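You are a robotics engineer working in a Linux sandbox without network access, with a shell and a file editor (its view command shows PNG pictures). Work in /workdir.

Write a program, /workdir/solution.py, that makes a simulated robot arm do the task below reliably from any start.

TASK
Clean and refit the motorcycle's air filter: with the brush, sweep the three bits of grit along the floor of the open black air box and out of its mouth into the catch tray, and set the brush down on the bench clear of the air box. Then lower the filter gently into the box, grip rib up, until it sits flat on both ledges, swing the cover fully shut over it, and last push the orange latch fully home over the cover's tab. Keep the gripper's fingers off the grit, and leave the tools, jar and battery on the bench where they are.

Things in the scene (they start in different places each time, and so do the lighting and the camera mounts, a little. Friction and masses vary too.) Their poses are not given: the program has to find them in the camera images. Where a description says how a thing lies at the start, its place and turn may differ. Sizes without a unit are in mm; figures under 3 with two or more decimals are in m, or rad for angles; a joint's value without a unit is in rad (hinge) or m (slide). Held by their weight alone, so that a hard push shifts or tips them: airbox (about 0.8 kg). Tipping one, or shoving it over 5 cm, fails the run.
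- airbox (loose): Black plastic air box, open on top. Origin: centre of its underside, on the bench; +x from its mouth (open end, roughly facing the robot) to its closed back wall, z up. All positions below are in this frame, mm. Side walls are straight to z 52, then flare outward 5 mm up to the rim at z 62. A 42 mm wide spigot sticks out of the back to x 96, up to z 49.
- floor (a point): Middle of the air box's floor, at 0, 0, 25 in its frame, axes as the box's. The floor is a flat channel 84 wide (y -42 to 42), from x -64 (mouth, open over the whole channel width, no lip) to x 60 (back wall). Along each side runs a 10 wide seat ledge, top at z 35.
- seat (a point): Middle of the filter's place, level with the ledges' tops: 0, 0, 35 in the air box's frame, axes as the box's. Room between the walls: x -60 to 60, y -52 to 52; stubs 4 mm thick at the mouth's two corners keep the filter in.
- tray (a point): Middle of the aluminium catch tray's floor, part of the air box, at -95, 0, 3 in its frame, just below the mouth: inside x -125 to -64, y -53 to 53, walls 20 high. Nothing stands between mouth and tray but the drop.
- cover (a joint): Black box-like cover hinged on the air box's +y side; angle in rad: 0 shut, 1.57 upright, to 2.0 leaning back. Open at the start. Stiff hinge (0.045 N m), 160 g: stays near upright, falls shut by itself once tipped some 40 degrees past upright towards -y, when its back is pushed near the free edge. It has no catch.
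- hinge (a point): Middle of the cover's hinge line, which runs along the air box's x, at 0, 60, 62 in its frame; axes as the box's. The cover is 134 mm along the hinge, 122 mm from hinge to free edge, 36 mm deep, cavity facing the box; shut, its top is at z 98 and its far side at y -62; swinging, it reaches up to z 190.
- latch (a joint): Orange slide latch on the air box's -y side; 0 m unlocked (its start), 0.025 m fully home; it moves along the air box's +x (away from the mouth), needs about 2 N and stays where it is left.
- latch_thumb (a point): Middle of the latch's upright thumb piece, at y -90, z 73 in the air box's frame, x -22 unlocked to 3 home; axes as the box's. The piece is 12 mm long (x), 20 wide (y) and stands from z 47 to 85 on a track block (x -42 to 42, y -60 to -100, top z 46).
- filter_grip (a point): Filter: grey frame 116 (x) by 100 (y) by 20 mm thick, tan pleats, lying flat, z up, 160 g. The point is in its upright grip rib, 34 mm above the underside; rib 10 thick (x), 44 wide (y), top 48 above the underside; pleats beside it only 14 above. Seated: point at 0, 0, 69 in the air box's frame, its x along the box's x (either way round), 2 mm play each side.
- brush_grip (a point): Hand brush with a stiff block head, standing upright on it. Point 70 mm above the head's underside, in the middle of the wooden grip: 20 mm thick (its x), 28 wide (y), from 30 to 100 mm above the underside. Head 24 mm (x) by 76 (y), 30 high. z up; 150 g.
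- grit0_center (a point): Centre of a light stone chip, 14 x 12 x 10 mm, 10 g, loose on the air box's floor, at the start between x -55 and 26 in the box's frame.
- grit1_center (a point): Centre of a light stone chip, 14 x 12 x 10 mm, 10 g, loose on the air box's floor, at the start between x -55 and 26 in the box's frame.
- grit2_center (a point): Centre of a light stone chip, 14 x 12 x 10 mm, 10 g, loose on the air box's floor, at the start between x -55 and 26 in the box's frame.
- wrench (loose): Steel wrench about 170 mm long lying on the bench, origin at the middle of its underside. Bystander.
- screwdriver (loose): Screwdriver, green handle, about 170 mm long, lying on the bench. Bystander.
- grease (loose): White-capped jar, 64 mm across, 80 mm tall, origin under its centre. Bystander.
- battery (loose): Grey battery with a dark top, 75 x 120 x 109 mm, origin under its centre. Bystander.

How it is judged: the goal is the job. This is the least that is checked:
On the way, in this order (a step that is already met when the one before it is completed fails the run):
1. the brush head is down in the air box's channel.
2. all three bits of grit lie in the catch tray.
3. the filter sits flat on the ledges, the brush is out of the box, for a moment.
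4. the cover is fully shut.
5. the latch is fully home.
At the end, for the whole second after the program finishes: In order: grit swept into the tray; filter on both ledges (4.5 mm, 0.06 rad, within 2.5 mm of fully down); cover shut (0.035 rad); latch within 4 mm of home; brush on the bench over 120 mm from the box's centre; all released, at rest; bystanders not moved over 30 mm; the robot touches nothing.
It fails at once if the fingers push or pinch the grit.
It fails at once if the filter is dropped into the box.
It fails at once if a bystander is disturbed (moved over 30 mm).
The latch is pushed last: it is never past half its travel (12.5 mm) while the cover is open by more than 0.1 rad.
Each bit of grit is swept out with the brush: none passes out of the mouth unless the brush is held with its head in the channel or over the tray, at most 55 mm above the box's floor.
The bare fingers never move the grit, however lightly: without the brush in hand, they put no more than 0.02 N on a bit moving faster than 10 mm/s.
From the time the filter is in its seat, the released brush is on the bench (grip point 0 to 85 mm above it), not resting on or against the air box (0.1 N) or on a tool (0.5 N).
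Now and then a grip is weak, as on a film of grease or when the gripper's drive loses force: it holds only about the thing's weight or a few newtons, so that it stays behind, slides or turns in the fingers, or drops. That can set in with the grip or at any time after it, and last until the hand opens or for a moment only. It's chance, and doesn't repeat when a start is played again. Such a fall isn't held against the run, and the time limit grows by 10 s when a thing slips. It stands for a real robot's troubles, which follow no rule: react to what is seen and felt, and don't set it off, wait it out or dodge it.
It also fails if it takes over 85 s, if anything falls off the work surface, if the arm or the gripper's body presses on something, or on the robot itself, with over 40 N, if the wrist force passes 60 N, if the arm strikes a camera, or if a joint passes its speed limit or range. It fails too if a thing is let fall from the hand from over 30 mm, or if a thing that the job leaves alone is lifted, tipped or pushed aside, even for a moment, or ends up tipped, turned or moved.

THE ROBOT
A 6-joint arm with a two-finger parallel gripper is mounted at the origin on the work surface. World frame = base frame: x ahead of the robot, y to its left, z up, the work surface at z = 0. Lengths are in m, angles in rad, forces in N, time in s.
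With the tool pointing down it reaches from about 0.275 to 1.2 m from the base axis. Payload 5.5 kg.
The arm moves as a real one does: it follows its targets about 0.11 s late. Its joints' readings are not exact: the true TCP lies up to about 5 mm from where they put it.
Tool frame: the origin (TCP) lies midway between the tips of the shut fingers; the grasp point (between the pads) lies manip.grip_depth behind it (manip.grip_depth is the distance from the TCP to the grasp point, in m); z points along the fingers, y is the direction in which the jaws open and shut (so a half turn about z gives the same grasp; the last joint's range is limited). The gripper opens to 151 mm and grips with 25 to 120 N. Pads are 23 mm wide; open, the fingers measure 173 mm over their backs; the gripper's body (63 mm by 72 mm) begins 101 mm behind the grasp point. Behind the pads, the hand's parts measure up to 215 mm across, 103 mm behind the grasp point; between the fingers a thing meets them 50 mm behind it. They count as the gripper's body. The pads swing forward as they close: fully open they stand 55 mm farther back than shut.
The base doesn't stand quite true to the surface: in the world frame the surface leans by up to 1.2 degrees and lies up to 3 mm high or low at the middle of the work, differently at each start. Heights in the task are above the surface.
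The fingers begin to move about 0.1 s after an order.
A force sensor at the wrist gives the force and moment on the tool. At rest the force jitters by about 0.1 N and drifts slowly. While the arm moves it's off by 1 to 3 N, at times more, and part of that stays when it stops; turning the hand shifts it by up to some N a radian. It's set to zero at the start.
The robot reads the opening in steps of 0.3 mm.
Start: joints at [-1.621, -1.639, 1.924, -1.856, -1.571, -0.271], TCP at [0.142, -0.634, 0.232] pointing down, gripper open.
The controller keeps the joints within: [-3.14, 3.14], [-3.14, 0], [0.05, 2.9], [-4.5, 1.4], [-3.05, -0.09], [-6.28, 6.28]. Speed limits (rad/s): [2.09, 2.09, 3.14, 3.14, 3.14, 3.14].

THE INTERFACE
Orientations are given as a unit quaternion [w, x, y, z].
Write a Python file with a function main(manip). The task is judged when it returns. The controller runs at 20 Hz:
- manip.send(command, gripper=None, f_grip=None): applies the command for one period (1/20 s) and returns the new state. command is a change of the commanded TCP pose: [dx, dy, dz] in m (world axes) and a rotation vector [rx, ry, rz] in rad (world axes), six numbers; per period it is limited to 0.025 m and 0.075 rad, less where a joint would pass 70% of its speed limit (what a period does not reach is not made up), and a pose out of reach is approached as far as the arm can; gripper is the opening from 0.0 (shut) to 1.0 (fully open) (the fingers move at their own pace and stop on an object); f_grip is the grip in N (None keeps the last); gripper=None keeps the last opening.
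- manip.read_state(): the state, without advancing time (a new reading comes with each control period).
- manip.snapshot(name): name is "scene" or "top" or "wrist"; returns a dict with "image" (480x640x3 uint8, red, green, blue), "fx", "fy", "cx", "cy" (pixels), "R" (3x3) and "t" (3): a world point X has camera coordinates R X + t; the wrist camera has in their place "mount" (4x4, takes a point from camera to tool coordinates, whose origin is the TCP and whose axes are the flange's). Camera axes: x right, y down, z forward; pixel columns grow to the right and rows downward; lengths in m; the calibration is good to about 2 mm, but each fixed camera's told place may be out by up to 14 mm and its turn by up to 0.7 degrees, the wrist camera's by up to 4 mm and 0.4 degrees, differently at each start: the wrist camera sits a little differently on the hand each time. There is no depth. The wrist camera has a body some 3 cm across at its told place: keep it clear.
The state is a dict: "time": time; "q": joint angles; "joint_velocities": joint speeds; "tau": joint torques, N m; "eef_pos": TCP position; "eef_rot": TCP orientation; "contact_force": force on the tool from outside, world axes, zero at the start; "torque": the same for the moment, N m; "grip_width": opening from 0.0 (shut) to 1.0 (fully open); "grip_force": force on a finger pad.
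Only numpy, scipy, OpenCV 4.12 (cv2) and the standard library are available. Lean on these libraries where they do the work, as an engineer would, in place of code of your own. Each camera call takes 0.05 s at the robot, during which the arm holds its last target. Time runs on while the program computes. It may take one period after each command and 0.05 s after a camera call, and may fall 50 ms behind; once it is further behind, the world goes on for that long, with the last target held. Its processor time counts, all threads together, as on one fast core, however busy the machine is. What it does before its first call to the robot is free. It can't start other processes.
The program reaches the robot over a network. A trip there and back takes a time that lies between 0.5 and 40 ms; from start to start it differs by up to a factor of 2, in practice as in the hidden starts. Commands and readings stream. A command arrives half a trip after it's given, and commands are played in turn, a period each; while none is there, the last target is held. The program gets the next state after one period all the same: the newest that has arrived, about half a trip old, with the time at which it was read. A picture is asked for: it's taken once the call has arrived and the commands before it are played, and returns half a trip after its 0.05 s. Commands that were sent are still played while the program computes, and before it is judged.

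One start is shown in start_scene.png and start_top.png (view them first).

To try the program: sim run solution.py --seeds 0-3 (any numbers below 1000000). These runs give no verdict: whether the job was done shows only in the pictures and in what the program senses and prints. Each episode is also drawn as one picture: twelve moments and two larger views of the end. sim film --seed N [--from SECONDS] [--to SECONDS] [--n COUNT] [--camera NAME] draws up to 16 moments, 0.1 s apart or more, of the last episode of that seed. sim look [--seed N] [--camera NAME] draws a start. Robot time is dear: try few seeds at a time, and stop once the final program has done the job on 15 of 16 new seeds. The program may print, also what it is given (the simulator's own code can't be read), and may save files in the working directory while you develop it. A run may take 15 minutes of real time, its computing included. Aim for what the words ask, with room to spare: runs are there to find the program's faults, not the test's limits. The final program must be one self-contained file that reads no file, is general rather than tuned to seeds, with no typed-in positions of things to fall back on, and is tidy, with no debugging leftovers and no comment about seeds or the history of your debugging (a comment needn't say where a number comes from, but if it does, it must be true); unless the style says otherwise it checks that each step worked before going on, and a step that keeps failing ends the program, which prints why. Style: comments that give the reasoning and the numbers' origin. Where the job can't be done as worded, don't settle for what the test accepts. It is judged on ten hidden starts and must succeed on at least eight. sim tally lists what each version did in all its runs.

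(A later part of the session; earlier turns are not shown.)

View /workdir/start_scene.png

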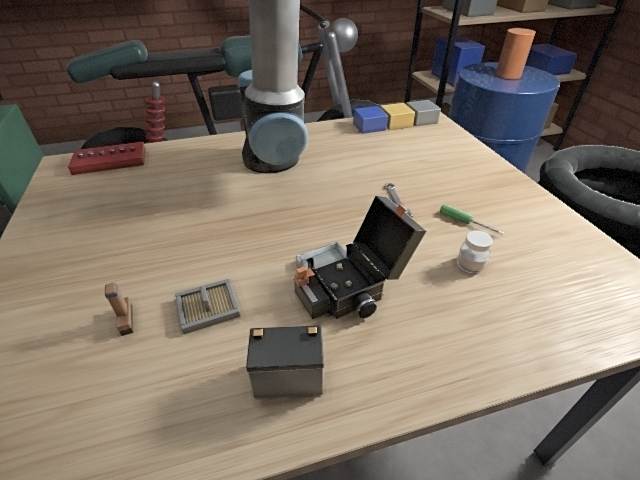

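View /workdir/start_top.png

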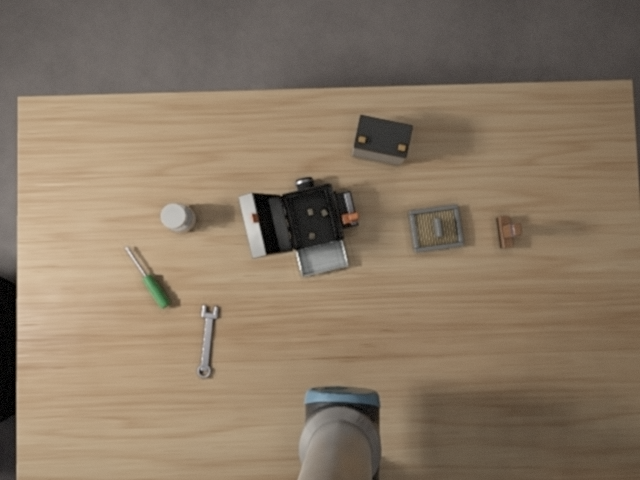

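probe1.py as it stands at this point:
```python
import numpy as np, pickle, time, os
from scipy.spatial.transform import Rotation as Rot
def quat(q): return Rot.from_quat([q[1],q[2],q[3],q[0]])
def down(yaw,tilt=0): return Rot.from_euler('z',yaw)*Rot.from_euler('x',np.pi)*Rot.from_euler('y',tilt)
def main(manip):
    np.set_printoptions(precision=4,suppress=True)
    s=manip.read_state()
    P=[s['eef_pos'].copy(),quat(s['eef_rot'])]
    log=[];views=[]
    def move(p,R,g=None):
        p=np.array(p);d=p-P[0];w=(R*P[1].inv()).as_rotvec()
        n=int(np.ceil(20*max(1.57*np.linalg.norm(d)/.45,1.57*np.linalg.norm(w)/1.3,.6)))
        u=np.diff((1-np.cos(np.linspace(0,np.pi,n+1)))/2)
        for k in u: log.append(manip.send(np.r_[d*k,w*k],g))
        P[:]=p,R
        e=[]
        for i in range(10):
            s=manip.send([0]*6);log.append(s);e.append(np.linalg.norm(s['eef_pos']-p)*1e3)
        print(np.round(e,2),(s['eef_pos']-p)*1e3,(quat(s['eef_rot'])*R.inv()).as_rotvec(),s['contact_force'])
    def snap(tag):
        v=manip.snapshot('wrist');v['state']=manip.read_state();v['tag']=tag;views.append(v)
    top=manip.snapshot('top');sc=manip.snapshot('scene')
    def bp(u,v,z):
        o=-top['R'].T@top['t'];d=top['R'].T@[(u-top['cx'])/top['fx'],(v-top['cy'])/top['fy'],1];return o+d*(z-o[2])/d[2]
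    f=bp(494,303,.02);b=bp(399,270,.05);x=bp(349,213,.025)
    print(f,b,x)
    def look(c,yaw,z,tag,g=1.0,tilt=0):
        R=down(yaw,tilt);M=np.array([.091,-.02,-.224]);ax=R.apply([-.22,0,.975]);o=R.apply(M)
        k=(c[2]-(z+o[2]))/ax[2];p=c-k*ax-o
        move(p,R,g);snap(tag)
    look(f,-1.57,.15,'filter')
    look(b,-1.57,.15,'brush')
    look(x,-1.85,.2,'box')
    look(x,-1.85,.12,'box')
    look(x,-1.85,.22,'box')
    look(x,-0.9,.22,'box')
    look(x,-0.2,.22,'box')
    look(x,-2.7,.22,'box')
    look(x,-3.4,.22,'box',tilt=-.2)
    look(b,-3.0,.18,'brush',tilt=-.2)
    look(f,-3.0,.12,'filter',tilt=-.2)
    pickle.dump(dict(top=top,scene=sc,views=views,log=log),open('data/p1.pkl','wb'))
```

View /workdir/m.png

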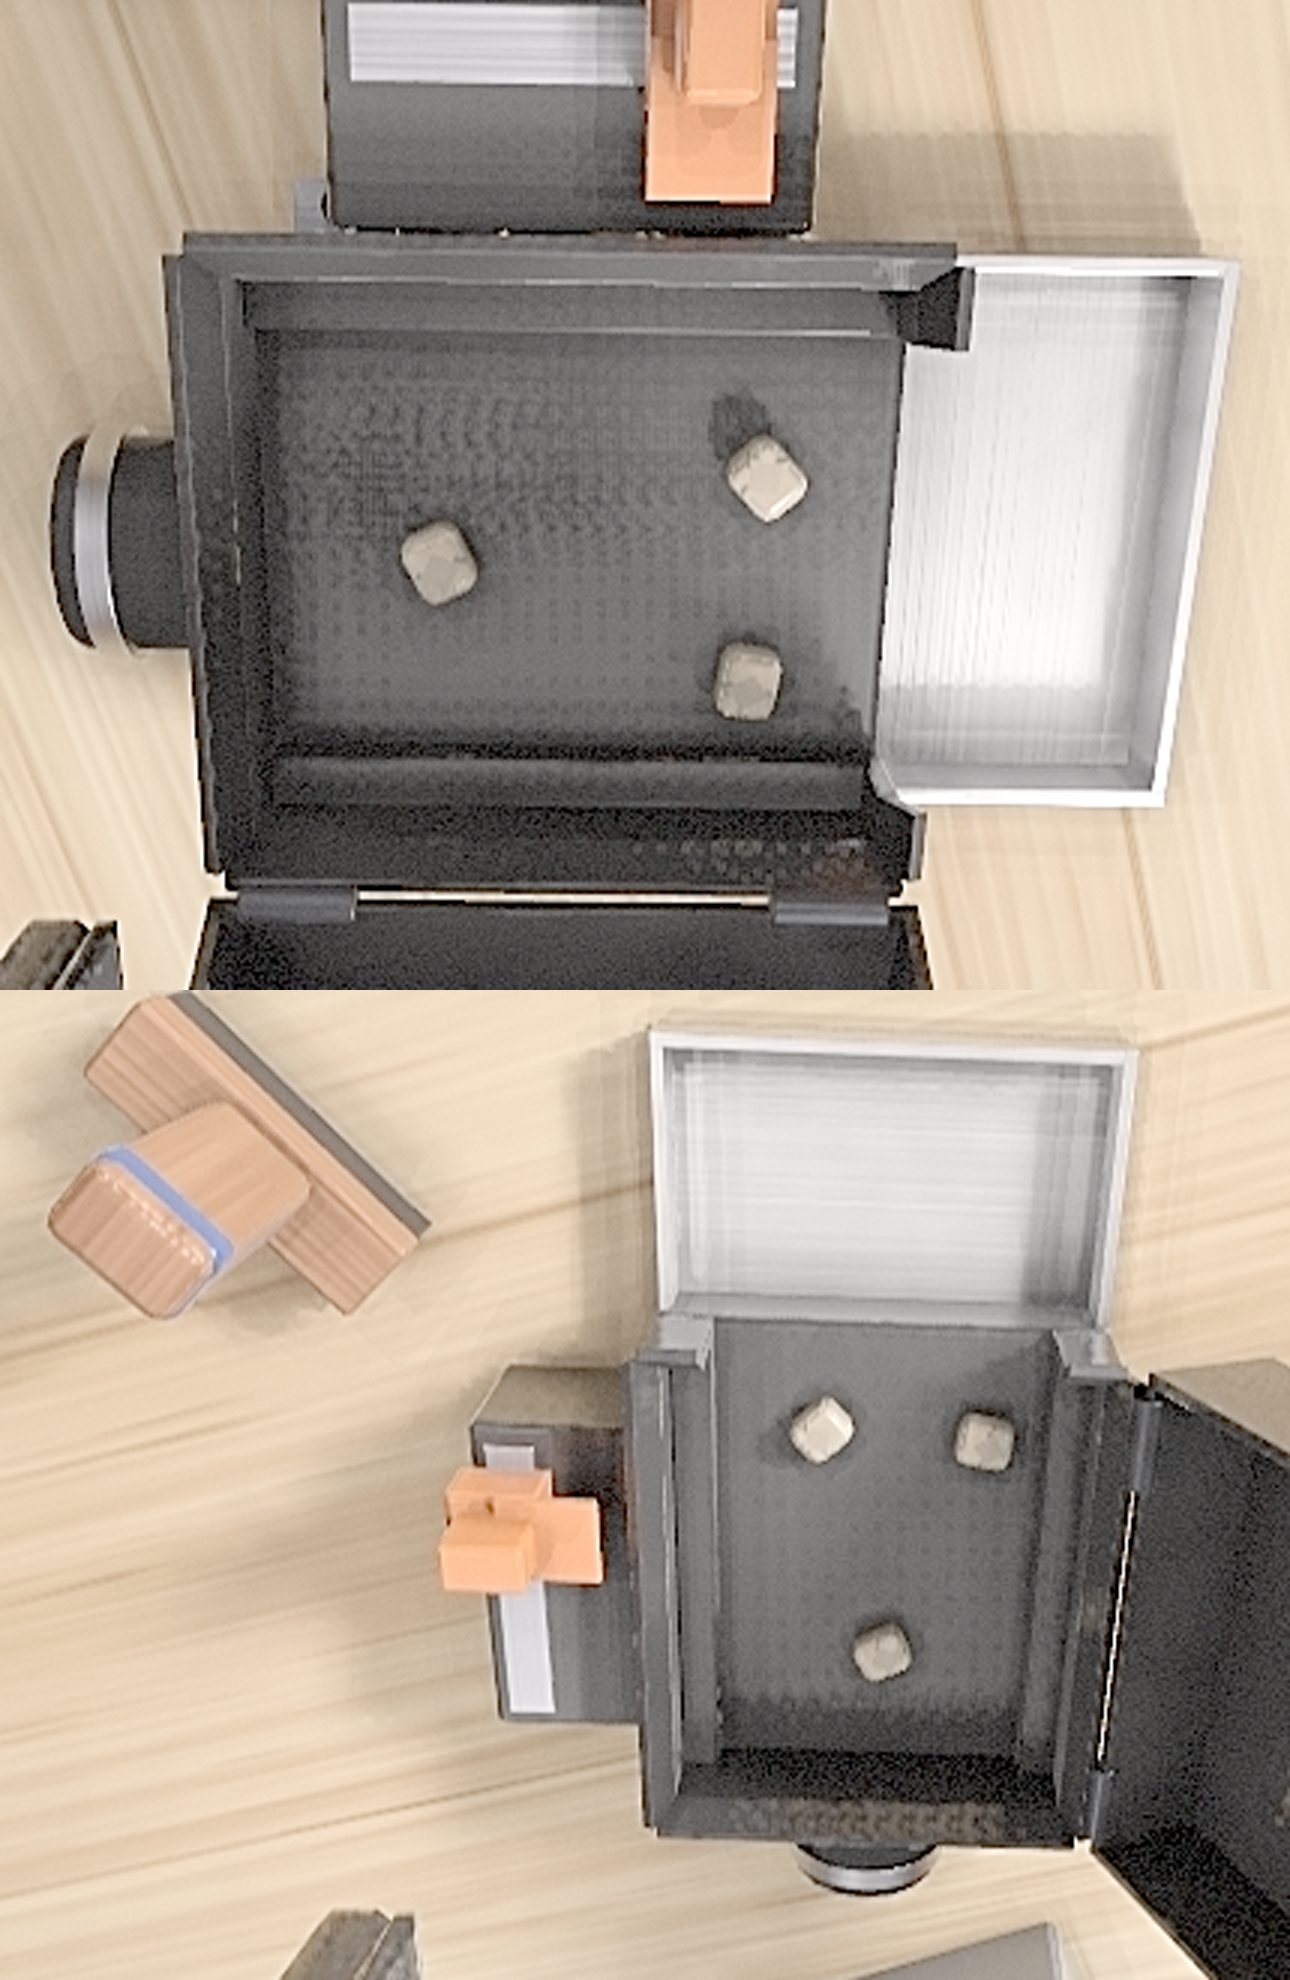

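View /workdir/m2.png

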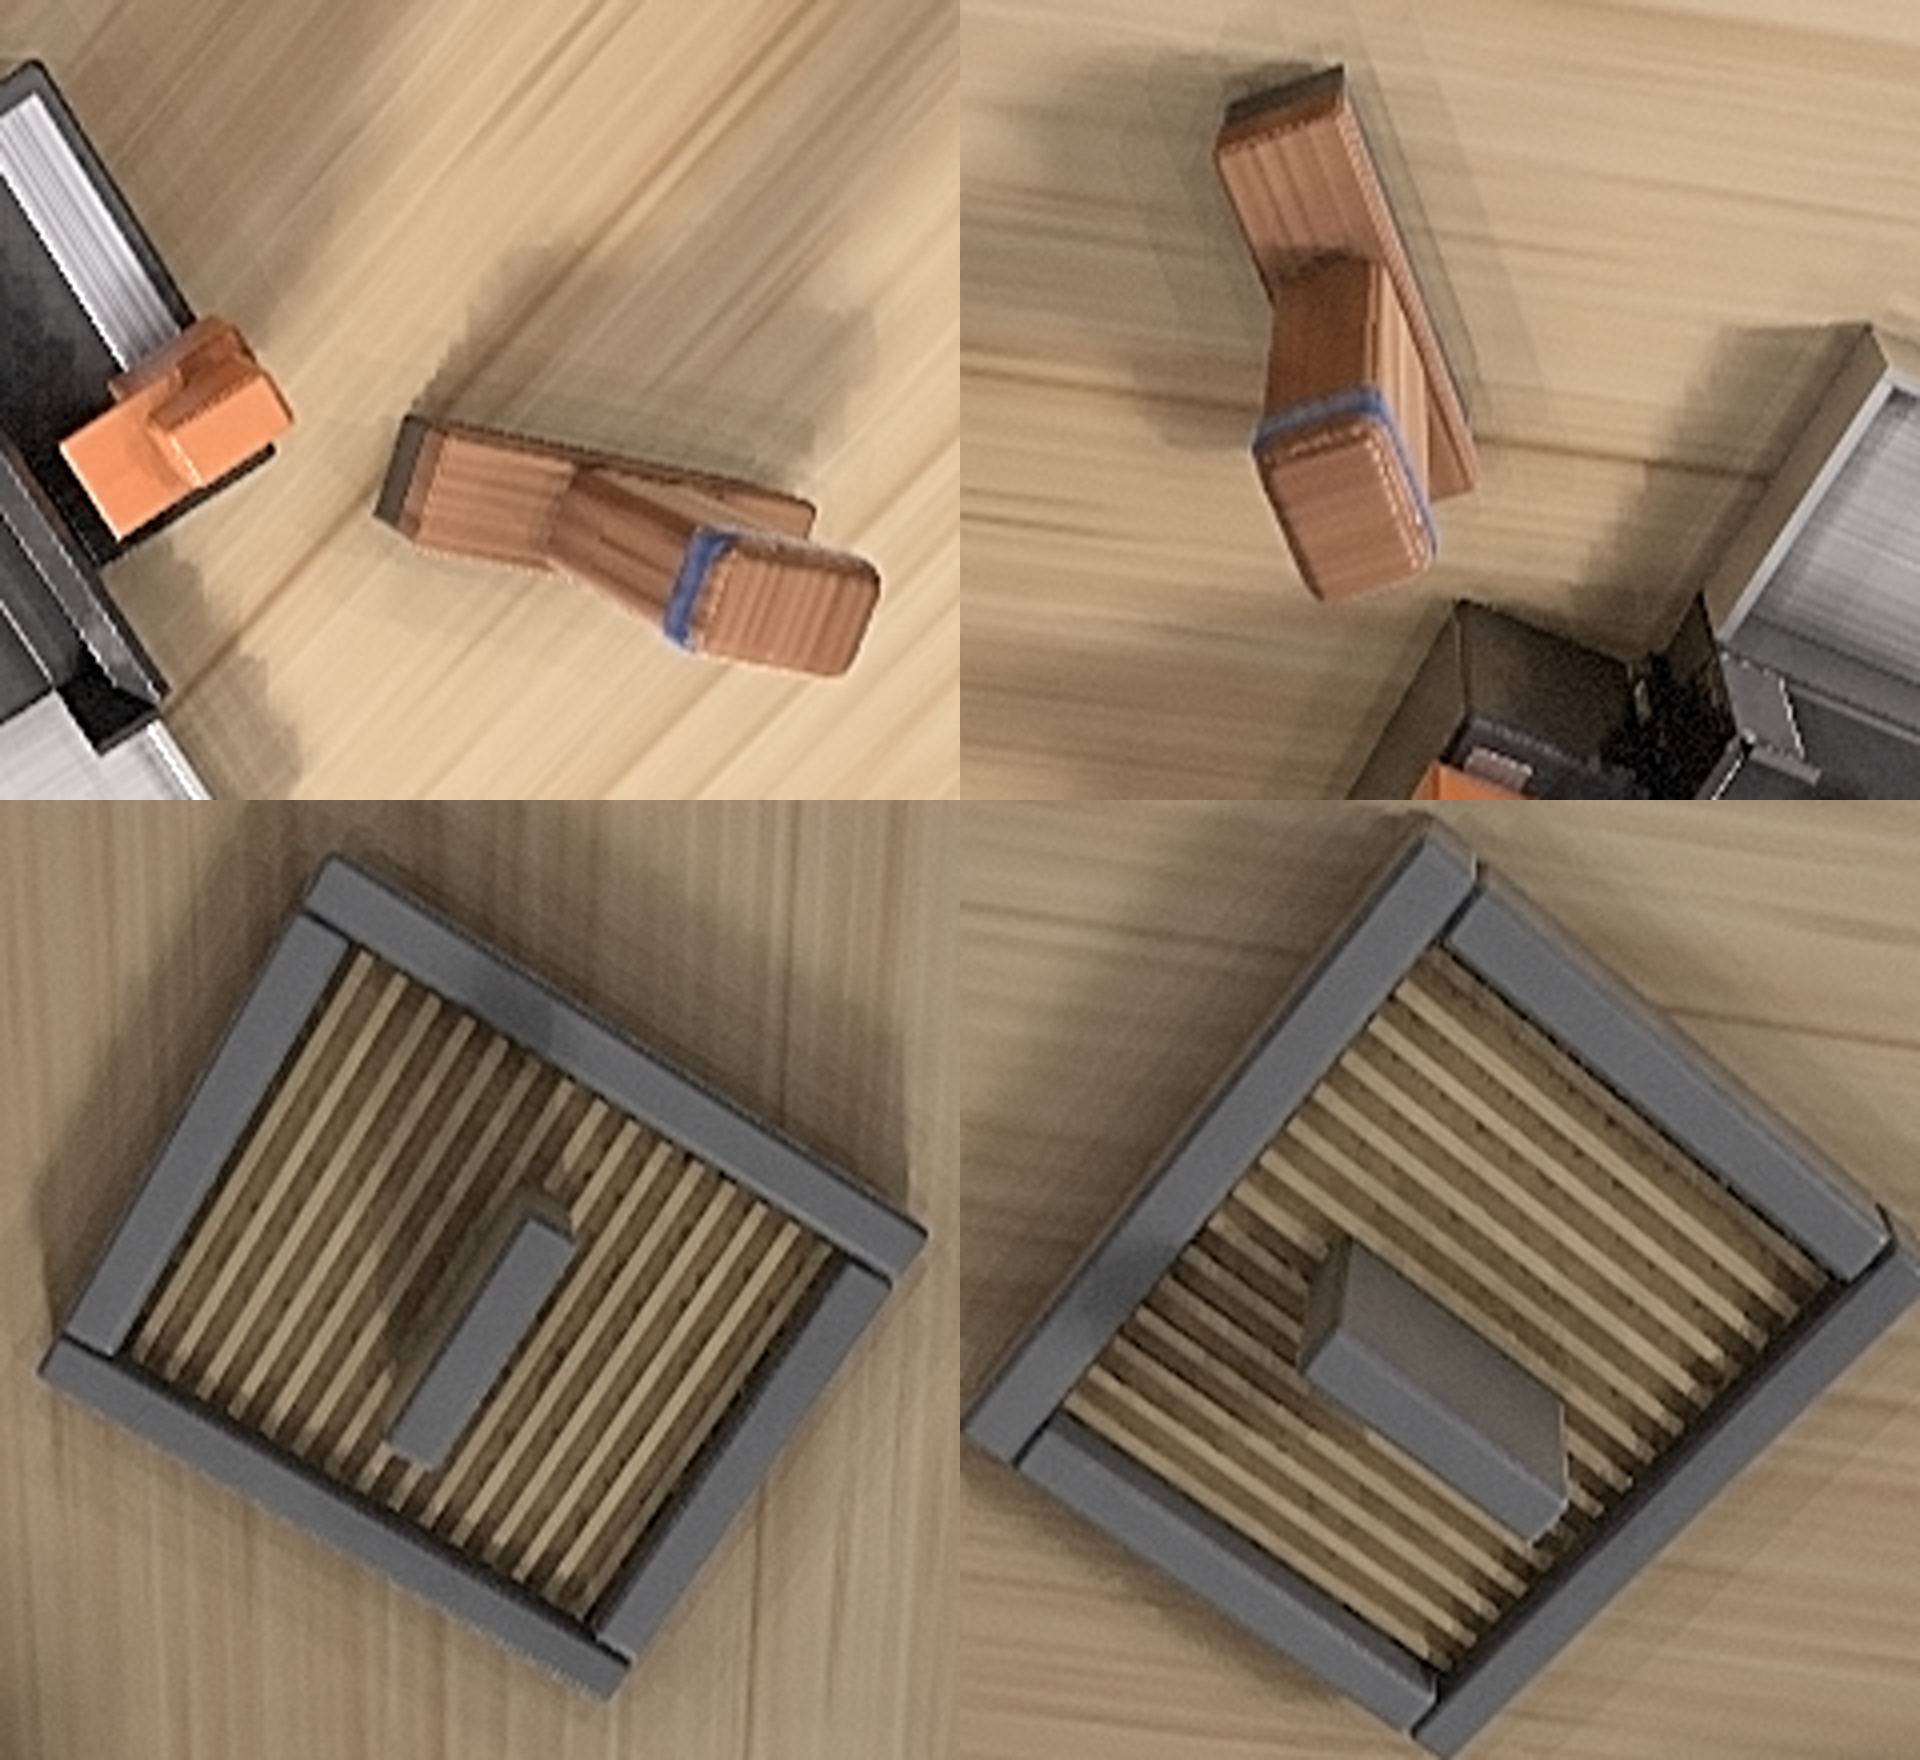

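```bash
cd /workdir; mkdir -p dev; cat > dev/a_geom.py <<'E'
import itertools

import cv2
import numpy as np
from scipy.optimize import least_squares
from scipy.spatial.transform import Rotation

cv2.setNumThreads(1)  # Processor time of all threads counts, so more gain nothing.

MM = 1e-3
X, Y, Z = np.eye(3)


class Failure(Exception):
    """A step cannot be done; the message says why."""


class Slip(Exception):
    """The held thing has left the fingers or moved in them."""


# --------------------------------------------------------------------------
# Poses are 4x4 matrices in metres.
# --------------------------------------------------------------------------

def pose(position=(0, 0, 0), rotvec=(0, 0, 0)):
    T = np.eye(4)
    T[:3, :3] = cv2.Rodrigues(np.asarray(rotvec, float))[0]
    T[:3, 3] = position
    return T


def at(x, y, z):
    """A shift given in mm, the unit of the task's drawings."""
    return pose(np.array([x, y, z]) * MM)


def turn(axis, angle):
    return pose(rotvec=axis * angle)


def placed(T, position):
    T = T.copy()
    T[:3, 3] = position
    return T


def inv(T):
    return np.linalg.inv(T)


def apply(T, points):
    return np.asarray(points) @ T[:3, :3].T + T[:3, 3]


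def rotvec_of(T):
    return Rotation.from_matrix(T[:3, :3]).as_rotvec()


def yaw_of(T):
    return np.arctan2(T[1, 0], T[0, 0])


def lean_of(T):
    return np.arccos(np.clip(T[2, 2], -1, 1))


def unit(v):
    return v / (np.linalg.norm(v, axis=-1, keepdims=True) + 1e-12)


E
cat > dev/b_models.py <<'E'
# --------------------------------------------------------------------------
# Models, in mm. Sizes are the task's; those it leaves out (wall thicknesses,
# frame width, the latch's rail and bolt) are measured in wrist pictures.
# --------------------------------------------------------------------------

# How a surface differs from the wooden bench: (colourless, reddish, dark).
TAN, GREY, RED, BLACK = (0, 0, 0), (1, 0, 0), (0, 1, 0), (1, 0, 1)


class Block:
    def __init__(self, xs, ys, zs, colour=BLACK, frame=np.eye(4)):
        self.low, self.high = np.sort([xs, ys, zs]).T * MM
        self.colour, self.unframe = colour, inv(frame)
        self.corners = apply(frame, np.array(list(itertools.product(xs, ys, zs))) * MM)

    def hides(self, points, eye):
        """Slab test. The block is shrunk a little so as not to hide its own edges."""
        points, eye = apply(self.unframe, points), apply(self.unframe, eye)
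        ray = eye - points + 1e-12
        a = (self.low + 0.05 * MM - points) / ray
        b = (self.high - 0.05 * MM - points) / ray
        enter, leave = np.minimum(a, b).max(1), np.maximum(a, b).min(1)
        return (enter < leave) & (leave > 0)

    def distance(self, points):
        points = apply(self.unframe, points)
        return np.linalg.norm(points - np.clip(points, self.low, self.high), axis=1)


class Model:
    """Blocks for a thing's outline, and points along its lines of good contrast."""

    def __init__(self, name, blocks, lines, channels=(0, 1, 2), spacing=5):
        self.name, self.blocks, self.channels = name, blocks, list(channels)
        self.corners = np.vstack([block.corners for block in blocks])
        self.middle = (self.corners.min(0) + self.corners.max(0)) / 2
        points, directions = [], []
        for a, b in np.array(lines, float):
            count = max(1, int(np.linalg.norm(b - a) / spacing) - 1)
            points.extend(np.linspace(a, b, count + 2)[1:-1] * MM)
            directions.extend([unit(b - a)] * count)
        self.points, self.directions = np.array(points), np.array(directions)


def chain(z, *corners):
    return [((*a, z), (*b, z)) for a, b in zip(corners, corners[1:])]


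def rectangle(xs, ys, z):
    (x0, x1), (y0, y1) = xs, ys
    return chain(z, (x0, y0), (x1, y0), (x1, y1), (x0, y1), (x0, y0))


def uprights(xs, ys, zs):
    return [((x, y, zs[0]), (x, y, zs[1])) for x in xs for y in ys]


BOX = Model("air box", [
    Block((-128, -64), (-56, 56), (0, 3), GREY),
    Block((-128, -125), (-56, 56), (0, 20), GREY),
    *[Block((-128, -64), (53 * s, 56 * s), (0, 20), GREY) for s in (-1, 1)],
    Block((-64, 64), (-56, 56), (0, 25)),
    Block((64, 96), (-21, 21), (7, 49)),
    Block((60, 68), (-57, 57), (25, 62)),
    *[Block((-64, 65), (52 * s, 56 * s), (25, 56)) for s in (-1, 1)],
    *[Block((-62, 65), (55 * s, 60 * s), (56, 62)) for s in (-1, 1)],
    *[Block((-66, -60), (42 * s, 56 * s), (25, 62)) for s in (-1, 1)],
    Block((-42, 42), (-100, -60), (0, 46)),
], [
    *chain(20, (-70, -56), (-128, -56), (-128, 56), (-70, 56)),
    *chain(20, (-70, -53), (-125, -53), (-125, 53), (-70, 53)),
    *chain(25, (-64, -40), (-64, 40)),
    *chain(62, (68, -56), (68, -24)), *chain(62, (68, 24), (68, 56)),
    *chain(62, (-62, -60), (-44, -60)), *chain(62, (46, -60), (64, -60)),
    *chain(46, (-42, -64), (-42, -100), (42, -100), (42, -64)),
    *chain(47, (-8, -96), (38, -96), (38, -84), (-8, -84)),
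])

BRUSH = Model("brush", [
    Block((-12, 12), (-38, 38), (0, 14)),
    Block((-12, 12), (-38, 38), (14, 30), RED),
    Block((-10, 10), (-14, 14), (30, 100), RED),
], [
    *rectangle((-12, 12), (-38, 38), 0),
    *rectangle((-12, 12), (-38, 38), 14),
    *rectangle((-12, 12), (-38, 38), 30),
    *rectangle((-10, 10), (-14, 14), 100),
    *uprights((-12, 12), (-38, 38), (0, 30)),
    *uprights((-10, 10), (-14, 14), (30, 100)),
], channels=[1], spacing=4)

FILTER = Model("filter", [
    Block((-47, 47), (-40, 40), (0, 14), TAN),
    *[Block((47 * s, 58 * s), (-50, 50), (0, 20), GREY) for s in (-1, 1)],
    *[Block((-58, 58), (40 * s, 50 * s), (0, 20), GREY) for s in (-1, 1)],
    Block((-5, 5), (-22, 22), (14, 48), GREY),
], [
    *rectangle((-58, 58), (-50, 50), 0),
    *rectangle((-58, 58), (-50, 50), 20),
    *rectangle((-47, 47), (-40, 40), 20),
    *rectangle((-5, 5), (-22, 22), 48),
], channels=[0])


E
cat > dev/c_vision.py <<'E'
# --------------------------------------------------------------------------
# Vision: a template search finds a thing roughly, an edge fit makes it exact.
# --------------------------------------------------------------------------

class View:
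    """A picture and the pose of the camera that took it."""

    def __init__(self, shot, camera):
        self.image = shot["image"]
        self.focal = np.array([shot["fx"], shot["fy"]])
        self.centre = np.array([shot["cx"], shot["cy"]])
        self.camera, self.uncamera, self.eye = camera, inv(camera), camera[:3, 3]
        self.usable = np.ones(self.image.shape[:2], np.uint8)
        self._classes = None

    def project(self, points):
        p = apply(self.uncamera, points)
        return p[..., :2] / np.maximum(p[..., 2:], 0.02) * self.focal + self.centre

    def on_plane(self, pixels, plane):
        """Where the pixels' rays meet the xy plane of the given frame."""
        flat = (np.asarray(pixels, float) - self.centre) / self.focal
        rays = np.insert(flat, 2, 1, axis=-1) @ self.camera[:3, :3].T
        depth = (plane[:3, 3] - self.eye) @ plane[:3, 2] / (rays @ plane[:3, 2])
        return self.eye + rays * depth[..., None]

    def paint(self, canvas, points, value):
        hull = cv2.convexHull(np.round(self.project(points)).astype(np.int32))
        return cv2.fillConvexPoly(canvas, hull, value)

    def ignore(self, points):
        """Leave out the part of the picture that these points span."""
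        self.paint(self.usable, points, 0)

    def shows(self, pixels):
        return sample(self.usable, pixels[None], cv2.INTER_NEAREST)[0] > 0

    def classes(self):
        """Per pixel, how colourless, reddish and dark it is, each 0 to 1.

        Colour ratios don't change in shadow, and taking them against the bench
        (the commonest warm colour) removes the tint and strength of the light.
        """
        if self._classes is None:
            smooth = cv2.blur(self.image, (3, 3)).astype(np.float32)
            r, g, b = cv2.split(cv2.log(smooth + 8))
            maps = r - b, r - g, g
            wood = maps[0][::8, ::8] > 0.6 * np.percentile(maps[0][::8, ::8], 85)
            wood &= g[::8, ::8] >= np.percentile(g[::8, ::8][wood], 30)
            warm, red, light = [m - np.median(m[::8, ::8][wood]) for m in maps]
            self._classes = np.clip(cv2.merge([(-warm - 0.10) / 0.18, (red - 0.07) / 0.10,
                                               (-light - 0.6) / 0.4]), 0, 1)
        return self._classes


def sample(image, pixels, mode=cv2.INTER_LINEAR):
    return cv2.remap(image, pixels.astype(np.float32), None, mode)


def search(view, model, guesses, radius, cell=2.5 * MM):
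    """Slide the model's picture in each guessed pose over the view, up to radius away.

    The guesses share about one place. Returns (correlation, pose) pairs, best first.
    """
    middle = apply(guesses[0], model.middle)
    scale = apply(view.uncamera, middle)[2] / view.focal[0] / cell
    half = int(np.linalg.norm(model.corners - model.middle, axis=1).max() / cell) + 4
    reach = int(radius / cell) + half
    origin = view.project(middle) - reach / scale
    picture = view.classes()[..., model.channels] * view.usable[..., None]
    picture = cv2.GaussianBlur(picture, (0, 0), 0.5 / scale)
    picture = cv2.warpAffine(picture, np.c_[np.eye(2), -origin] * scale, (2 * reach, 2 * reach))
    # A faint pattern keeps the normalised correlation low where the picture is blank.
    picture[::2, ::2] += 0.2
    results = []
    for T in guesses:
        middle = apply(T, model.middle)
        centre = view.project(middle)
        corners = (view.project(apply(T, model.corners)) - centre) * scale
        low = np.floor(corners.min(0)) - 4
        width, height = np.minimum(corners.max(0) - low + 5, 2 * reach).astype(int)
        template = np.zeros((2 * height, 2 * width, len(model.channels)), np.float32)
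        for block, spots in zip(model.blocks, corners.reshape(-1, 8, 2)):
            hull = cv2.convexHull(np.round(2 * (spots - low) + 0.5).astype(np.int32))
            cv2.fillConvexPoly(template, hull, [block.colour[c] for c in model.channels])
        template = cv2.resize(template, (width, height), interpolation=cv2.INTER_AREA)
        _, score, _, spot = cv2.minMaxLoc(cv2.matchTemplate(picture, template, cv2.TM_CCOEFF_NORMED))
        found = view.on_plane(origin + (spot - low) / scale, pose(middle))
        results.append((score, pose(found - middle) @ T))
    return sorted(results, key=lambda result: -result[0])


# Log colours to (brightness, redness, yellowness). Colour weighs more than
# brightness because shadows and wood grain change mainly the latter.
EDGE_COLOURS = np.array([[0.3, 0.4, 0.3], [2.5, -2.5, 0], [0, 1.5, -1.5]], np.float32)


def find_edges(view, model, T, reach):
    """Look for an edge up to reach pixels across each visible model point.

    Returns the points that have one, their image normals, the edges' pixels,
    and the number of points that were in sight.
    """
    eye = apply(inv(T), view.eye)
    pixels = view.project(apply(T, model.points))
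    along = unit(view.project(apply(T, model.points + MM * model.directions)) - pixels)
    across = along[:, ::-1] * [1, -1]
    seen = view.shows(pixels + (reach + 2) * across) & view.shows(pixels - (reach + 2) * across)
    for block in model.blocks:
        seen &= ~block.hides(model.points, eye)
    points, pixels, along, across = model.points[seen], pixels[seen], along[seen], across[seen]
    if not seen.any():
        return points, across, pixels, 0
    steps = np.arange(-reach - 1.5, reach + 1.6, 0.5)
    grid = (pixels[:, None, None] + steps[:, None, None] * across[:, None, None]
            + np.arange(-3, 4)[:, None] * along[:, None, None])
    strips = sample(view.image, grid.reshape(len(points), -1, 2)).reshape(*grid.shape[:3], 3)
    profile = np.log(strips.mean(2, dtype=np.float32) + 40) @ EDGE_COLOURS.T
    slope = np.linalg.norm(profile[:, 4:] - profile[:, :-4], axis=2)
    before, here, after, steps = slope[:, :-2], slope[:, 1:-1], slope[:, 2:], steps[3:-3]
    peaks = (here >= before) & (here > after) & (here > 0.1)
    merit = peaks * np.sqrt(here) * np.exp(-(steps / reach) ** 2)
    best = np.arange(len(points)), merit.argmax(1)
    bend = np.minimum(before[best] - 2 * here[best] + after[best], -1e-6)
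    offset = steps[best[1]] + 0.25 * (before[best] - after[best]) / bend
    hit = merit[best] > 0
    return points[hit], across[hit], (pixels + offset[:, None] * across)[hit], len(points)


def fit(views, model, guess, spread, reaches=(8, 5, 3, 2)):
    """Move the model from the guess until its lines lie on the views' edges.

    spread says how far the guess may be out: mm along, then rad about, its own
    axes. Returns the pose and the share of visible points that lie on an edge.
    """
    spread = np.array(spread) * [MM, MM, MM, 1, 1, 1]

    def moved(x):
        return guess @ pose(*(x * spread).reshape(2, 3))

    def misses(x):
        T = moved(x)
        return np.concatenate([((view.project(apply(T, points)) - pixels) * across).sum(1)
                               for view, (points, across, pixels, _) in zip(views, edges)])

    def residuals(x):
        # Cauchy loss on the edges, so that wrong ones count little; plain squares on the prior.
        miss, width = misses(x), reach / 3
        return np.r_[np.sign(miss) * width * np.sqrt(np.log1p((miss / width) ** 2)), x]

    x = np.zeros(6)
    for reach in reaches:
        edges = [find_edges(view, model, moved(x), reach) for view in views]
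        x = least_squares(residuals, x, method="lm", ftol=1e-3, max_nfev=60).x
    in_sight = sum(edge[3] for edge in edges)
    return moved(x), np.sum(np.abs(misses(x)) < 1.2) / max(in_sight, 10)


E
cat > dev/util.py <<'E'
import pickle,time,sys
for f in ('a_geom','b_models','c_vision'): exec(open(f'/workdir/dev/{f}.py').read())
np.set_printoptions(precision=2,suppress=True,linewidth=160)
def tool(s):
    q=s['eef_rot'];return pose(s['eef_pos'],Rotation.from_quat([*q[1:],q[0]]).as_rotvec())
def fixed(s):
    T=np.eye(4);T[:3,:3]=s['R'];T[:3,3]=s['t'];return View(s,inv(T))
def show(T): return f"{T[:3,3]*1e3} yaw {np.degrees(yaw_of(T)):.2f} tilt {np.degrees(T[:2,2])}"
def overlay(view,model,T,size=640):
    eye=apply(inv(T),view.eye);seen=np.ones(len(model.points),bool)
    for b in model.blocks: seen&=~b.hides(model.points,eye)
    px=view.project(apply(T,model.points));c=(px.min(0)+px.max(0))/2;h=(px.max(0)-px.min(0)).max()/2+15;k=size/2/h
    im=view.image.copy();im[view.usable==0,2]=160
    im=cv2.warpAffine(im,np.c_[np.eye(2)*k,size/2-k*c],(size,size),flags=cv2.INTER_CUBIC)
    for p in px[seen]: cv2.circle(im,tuple(np.round((p-c)*k+size/2).astype(int).tolist()),1,(0,255,0),-1)
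    return im
def sheet(ims,n=3,f='/workdir/m.png'):
    ims=list(ims)
    while len(ims)%n: ims.append(ims[0]*0)
    cv2.imwrite(f,np.vstack([np.hstack(ims[i:i+n]) for i in range(0,len(ims),n)])[...,::-1])
E
cat > dev/t1.py <<'E'
exec(open('/workdir/dev/util.py').read())
d=pickle.load(open('data/p1.pkl','rb'))
top=fixed(d['top']);P={}
for m,ys in ((BOX,np.arange(-.8,.81,.16)),(FILTER,np.arange(0,np.pi,.17)),(BRUSH,np.arange(0,np.pi,.26))):
    t=time.time()
    s,T=search(top,m,[pose((.6,0,0),Z*y) for y in ys],.55,4.5*MM)[0]
    s2,T=search(top,m,[pose(T[:3,3],Z*y) for y in np.arange(ys[0],ys[-1]+.1,.07)],.03)[0]
    print(m.name,s,s2,show(T),time.time()-t);P[m]=T
    if m is BOX: top.ignore(apply(T,Block((-45,45),(-105,130),(40,90)).corners));top.ignore(apply(T,Block((-45,45),(50,140),(170,200)).corners))
ims=[];R=[]
for v in d['views']:
    m={'box':BOX,'brush':BRUSH,'filter':FILTER}[v['tag']]
    w=View(v,tool(v['state'])@v['mount']);w.usable[375:]=0;w.usable[300:,:180]=0;w.usable[300:,590:]=0
    t=time.time()
    s,T=search(w,m,[P[m]@turn(Z,a) for a in np.arange(-.2,.21,.04)],.04,1.5*MM)[0];t1=time.time()
    T2,q=fit([w],m,T,(10,10,5,.015,.015,.1))
    print(m.name,round(s,2),show(T),'|',round(q,2),show(T2),round(t1-t,3),round(time.time()-t1,3));ims.append(overlay(w,m,T2));R.append(T2)
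pickle.dump(R,open('data/p1_T.pkl','wb'))
sheet(ims)
E
OMP_NUM_THREADS=1 python3 dev/t1.py
```

View /workdir/m.png

```text
air box 0.6687960624694824 0.6531146764755249 [663.77  -6.29  -0.  ] yaw 22.35 tilt [0. 0.] 0.20573854446411133
filter 0.7663831114768982 0.8019353151321411 [ 445.78 -384.51    0.  ] yaw 148.40 tilt [0. 0.] 0.05561566352844238
brush 0.8637765049934387 0.8654163479804993 [ 524.37 -161.22    0.  ] yaw 116.31 tilt [0. 0.] 0.02046942710876465
filter 0.82 [ 445.78 -382.98    0.  ] yaw 148.40 tilt [0. 0.] | 0.88 [ 445.14 -380.92   -3.48] yaw 148.42 tilt [-0.78 -1.24] 0.023 0.015
brush 0.92 [ 522.87 -161.22    0.  ] yaw 118.60 tilt [0. 0.] | 0.74 [ 522.79 -158.5    -4.98] yaw 118.70 tilt [-0.57 -0.84] 0.012 0.014
air box 0.59 [666.55  -3.37  -0.  ] yaw 26.93 tilt [0. 0.] | 0.19 [664.59  -5.38   1.79] yaw 27.61 tilt [-0.25 -0.01] 0.065 0.017
air box 0.62 [668.97  -2.35  -0.  ] yaw 22.35 tilt [0. 0.] | 0.17 [669.3   -3.39   3.63] yaw 22.63 tilt [0.26 0.01] 0.066 0.014
air box 0.59 [666.13  -6.58  -0.  ] yaw 29.22 tilt [0. 0.] | 0.27 [665.32  -8.91   5.69] yaw 28.79 tilt [ 0.28 -0.06] 0.069 0.016
air box 0.55 [651.46 -22.74  -0.  ] yaw 13.18 tilt [0. 0.] | 0.26 [652.82 -22.77   1.94] yaw 12.00 tilt [ 0.33 -0.52] 0.065 0.014
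air box 0.58 [653.7  -4.9  -0. ] yaw 33.80 tilt [0. 0.] | 0.25 [652.97  -4.38   3.17] yaw 33.78 tilt [-0.12 -0.14] 0.066 0.015
air box 0.58 [666.05 -21.82  -0.  ] yaw 10.89 tilt [0. 0.] | 0.19 [665.5  -22.86   2.97] yaw 8.87 tilt [-0.3   0.49] 0.067 0.015
air box 0.64 [671.46 -22.26  -0.  ] yaw 10.89 tilt [0. 0.] | 0.19 [671.21 -23.74  -4.76] yaw 11.16 tilt [ 0.11 -0.29] 0.067 0.017
brush 0.86 [ 526.64 -165.46    0.  ] yaw 116.31 tilt [0. 0.] | 0.82 [ 530.28 -165.24   -6.01] yaw 115.91 tilt [-0.37  0.83] 0.014 0.013
filter 0.81 [ 449.24 -385.54    0.  ] yaw 148.40 tilt [0. 0.] | 0.78 [ 449.7  -385.15   -3.72] yaw 148.33 tilt [-0.7  -0.47] 0.019 0.017
```

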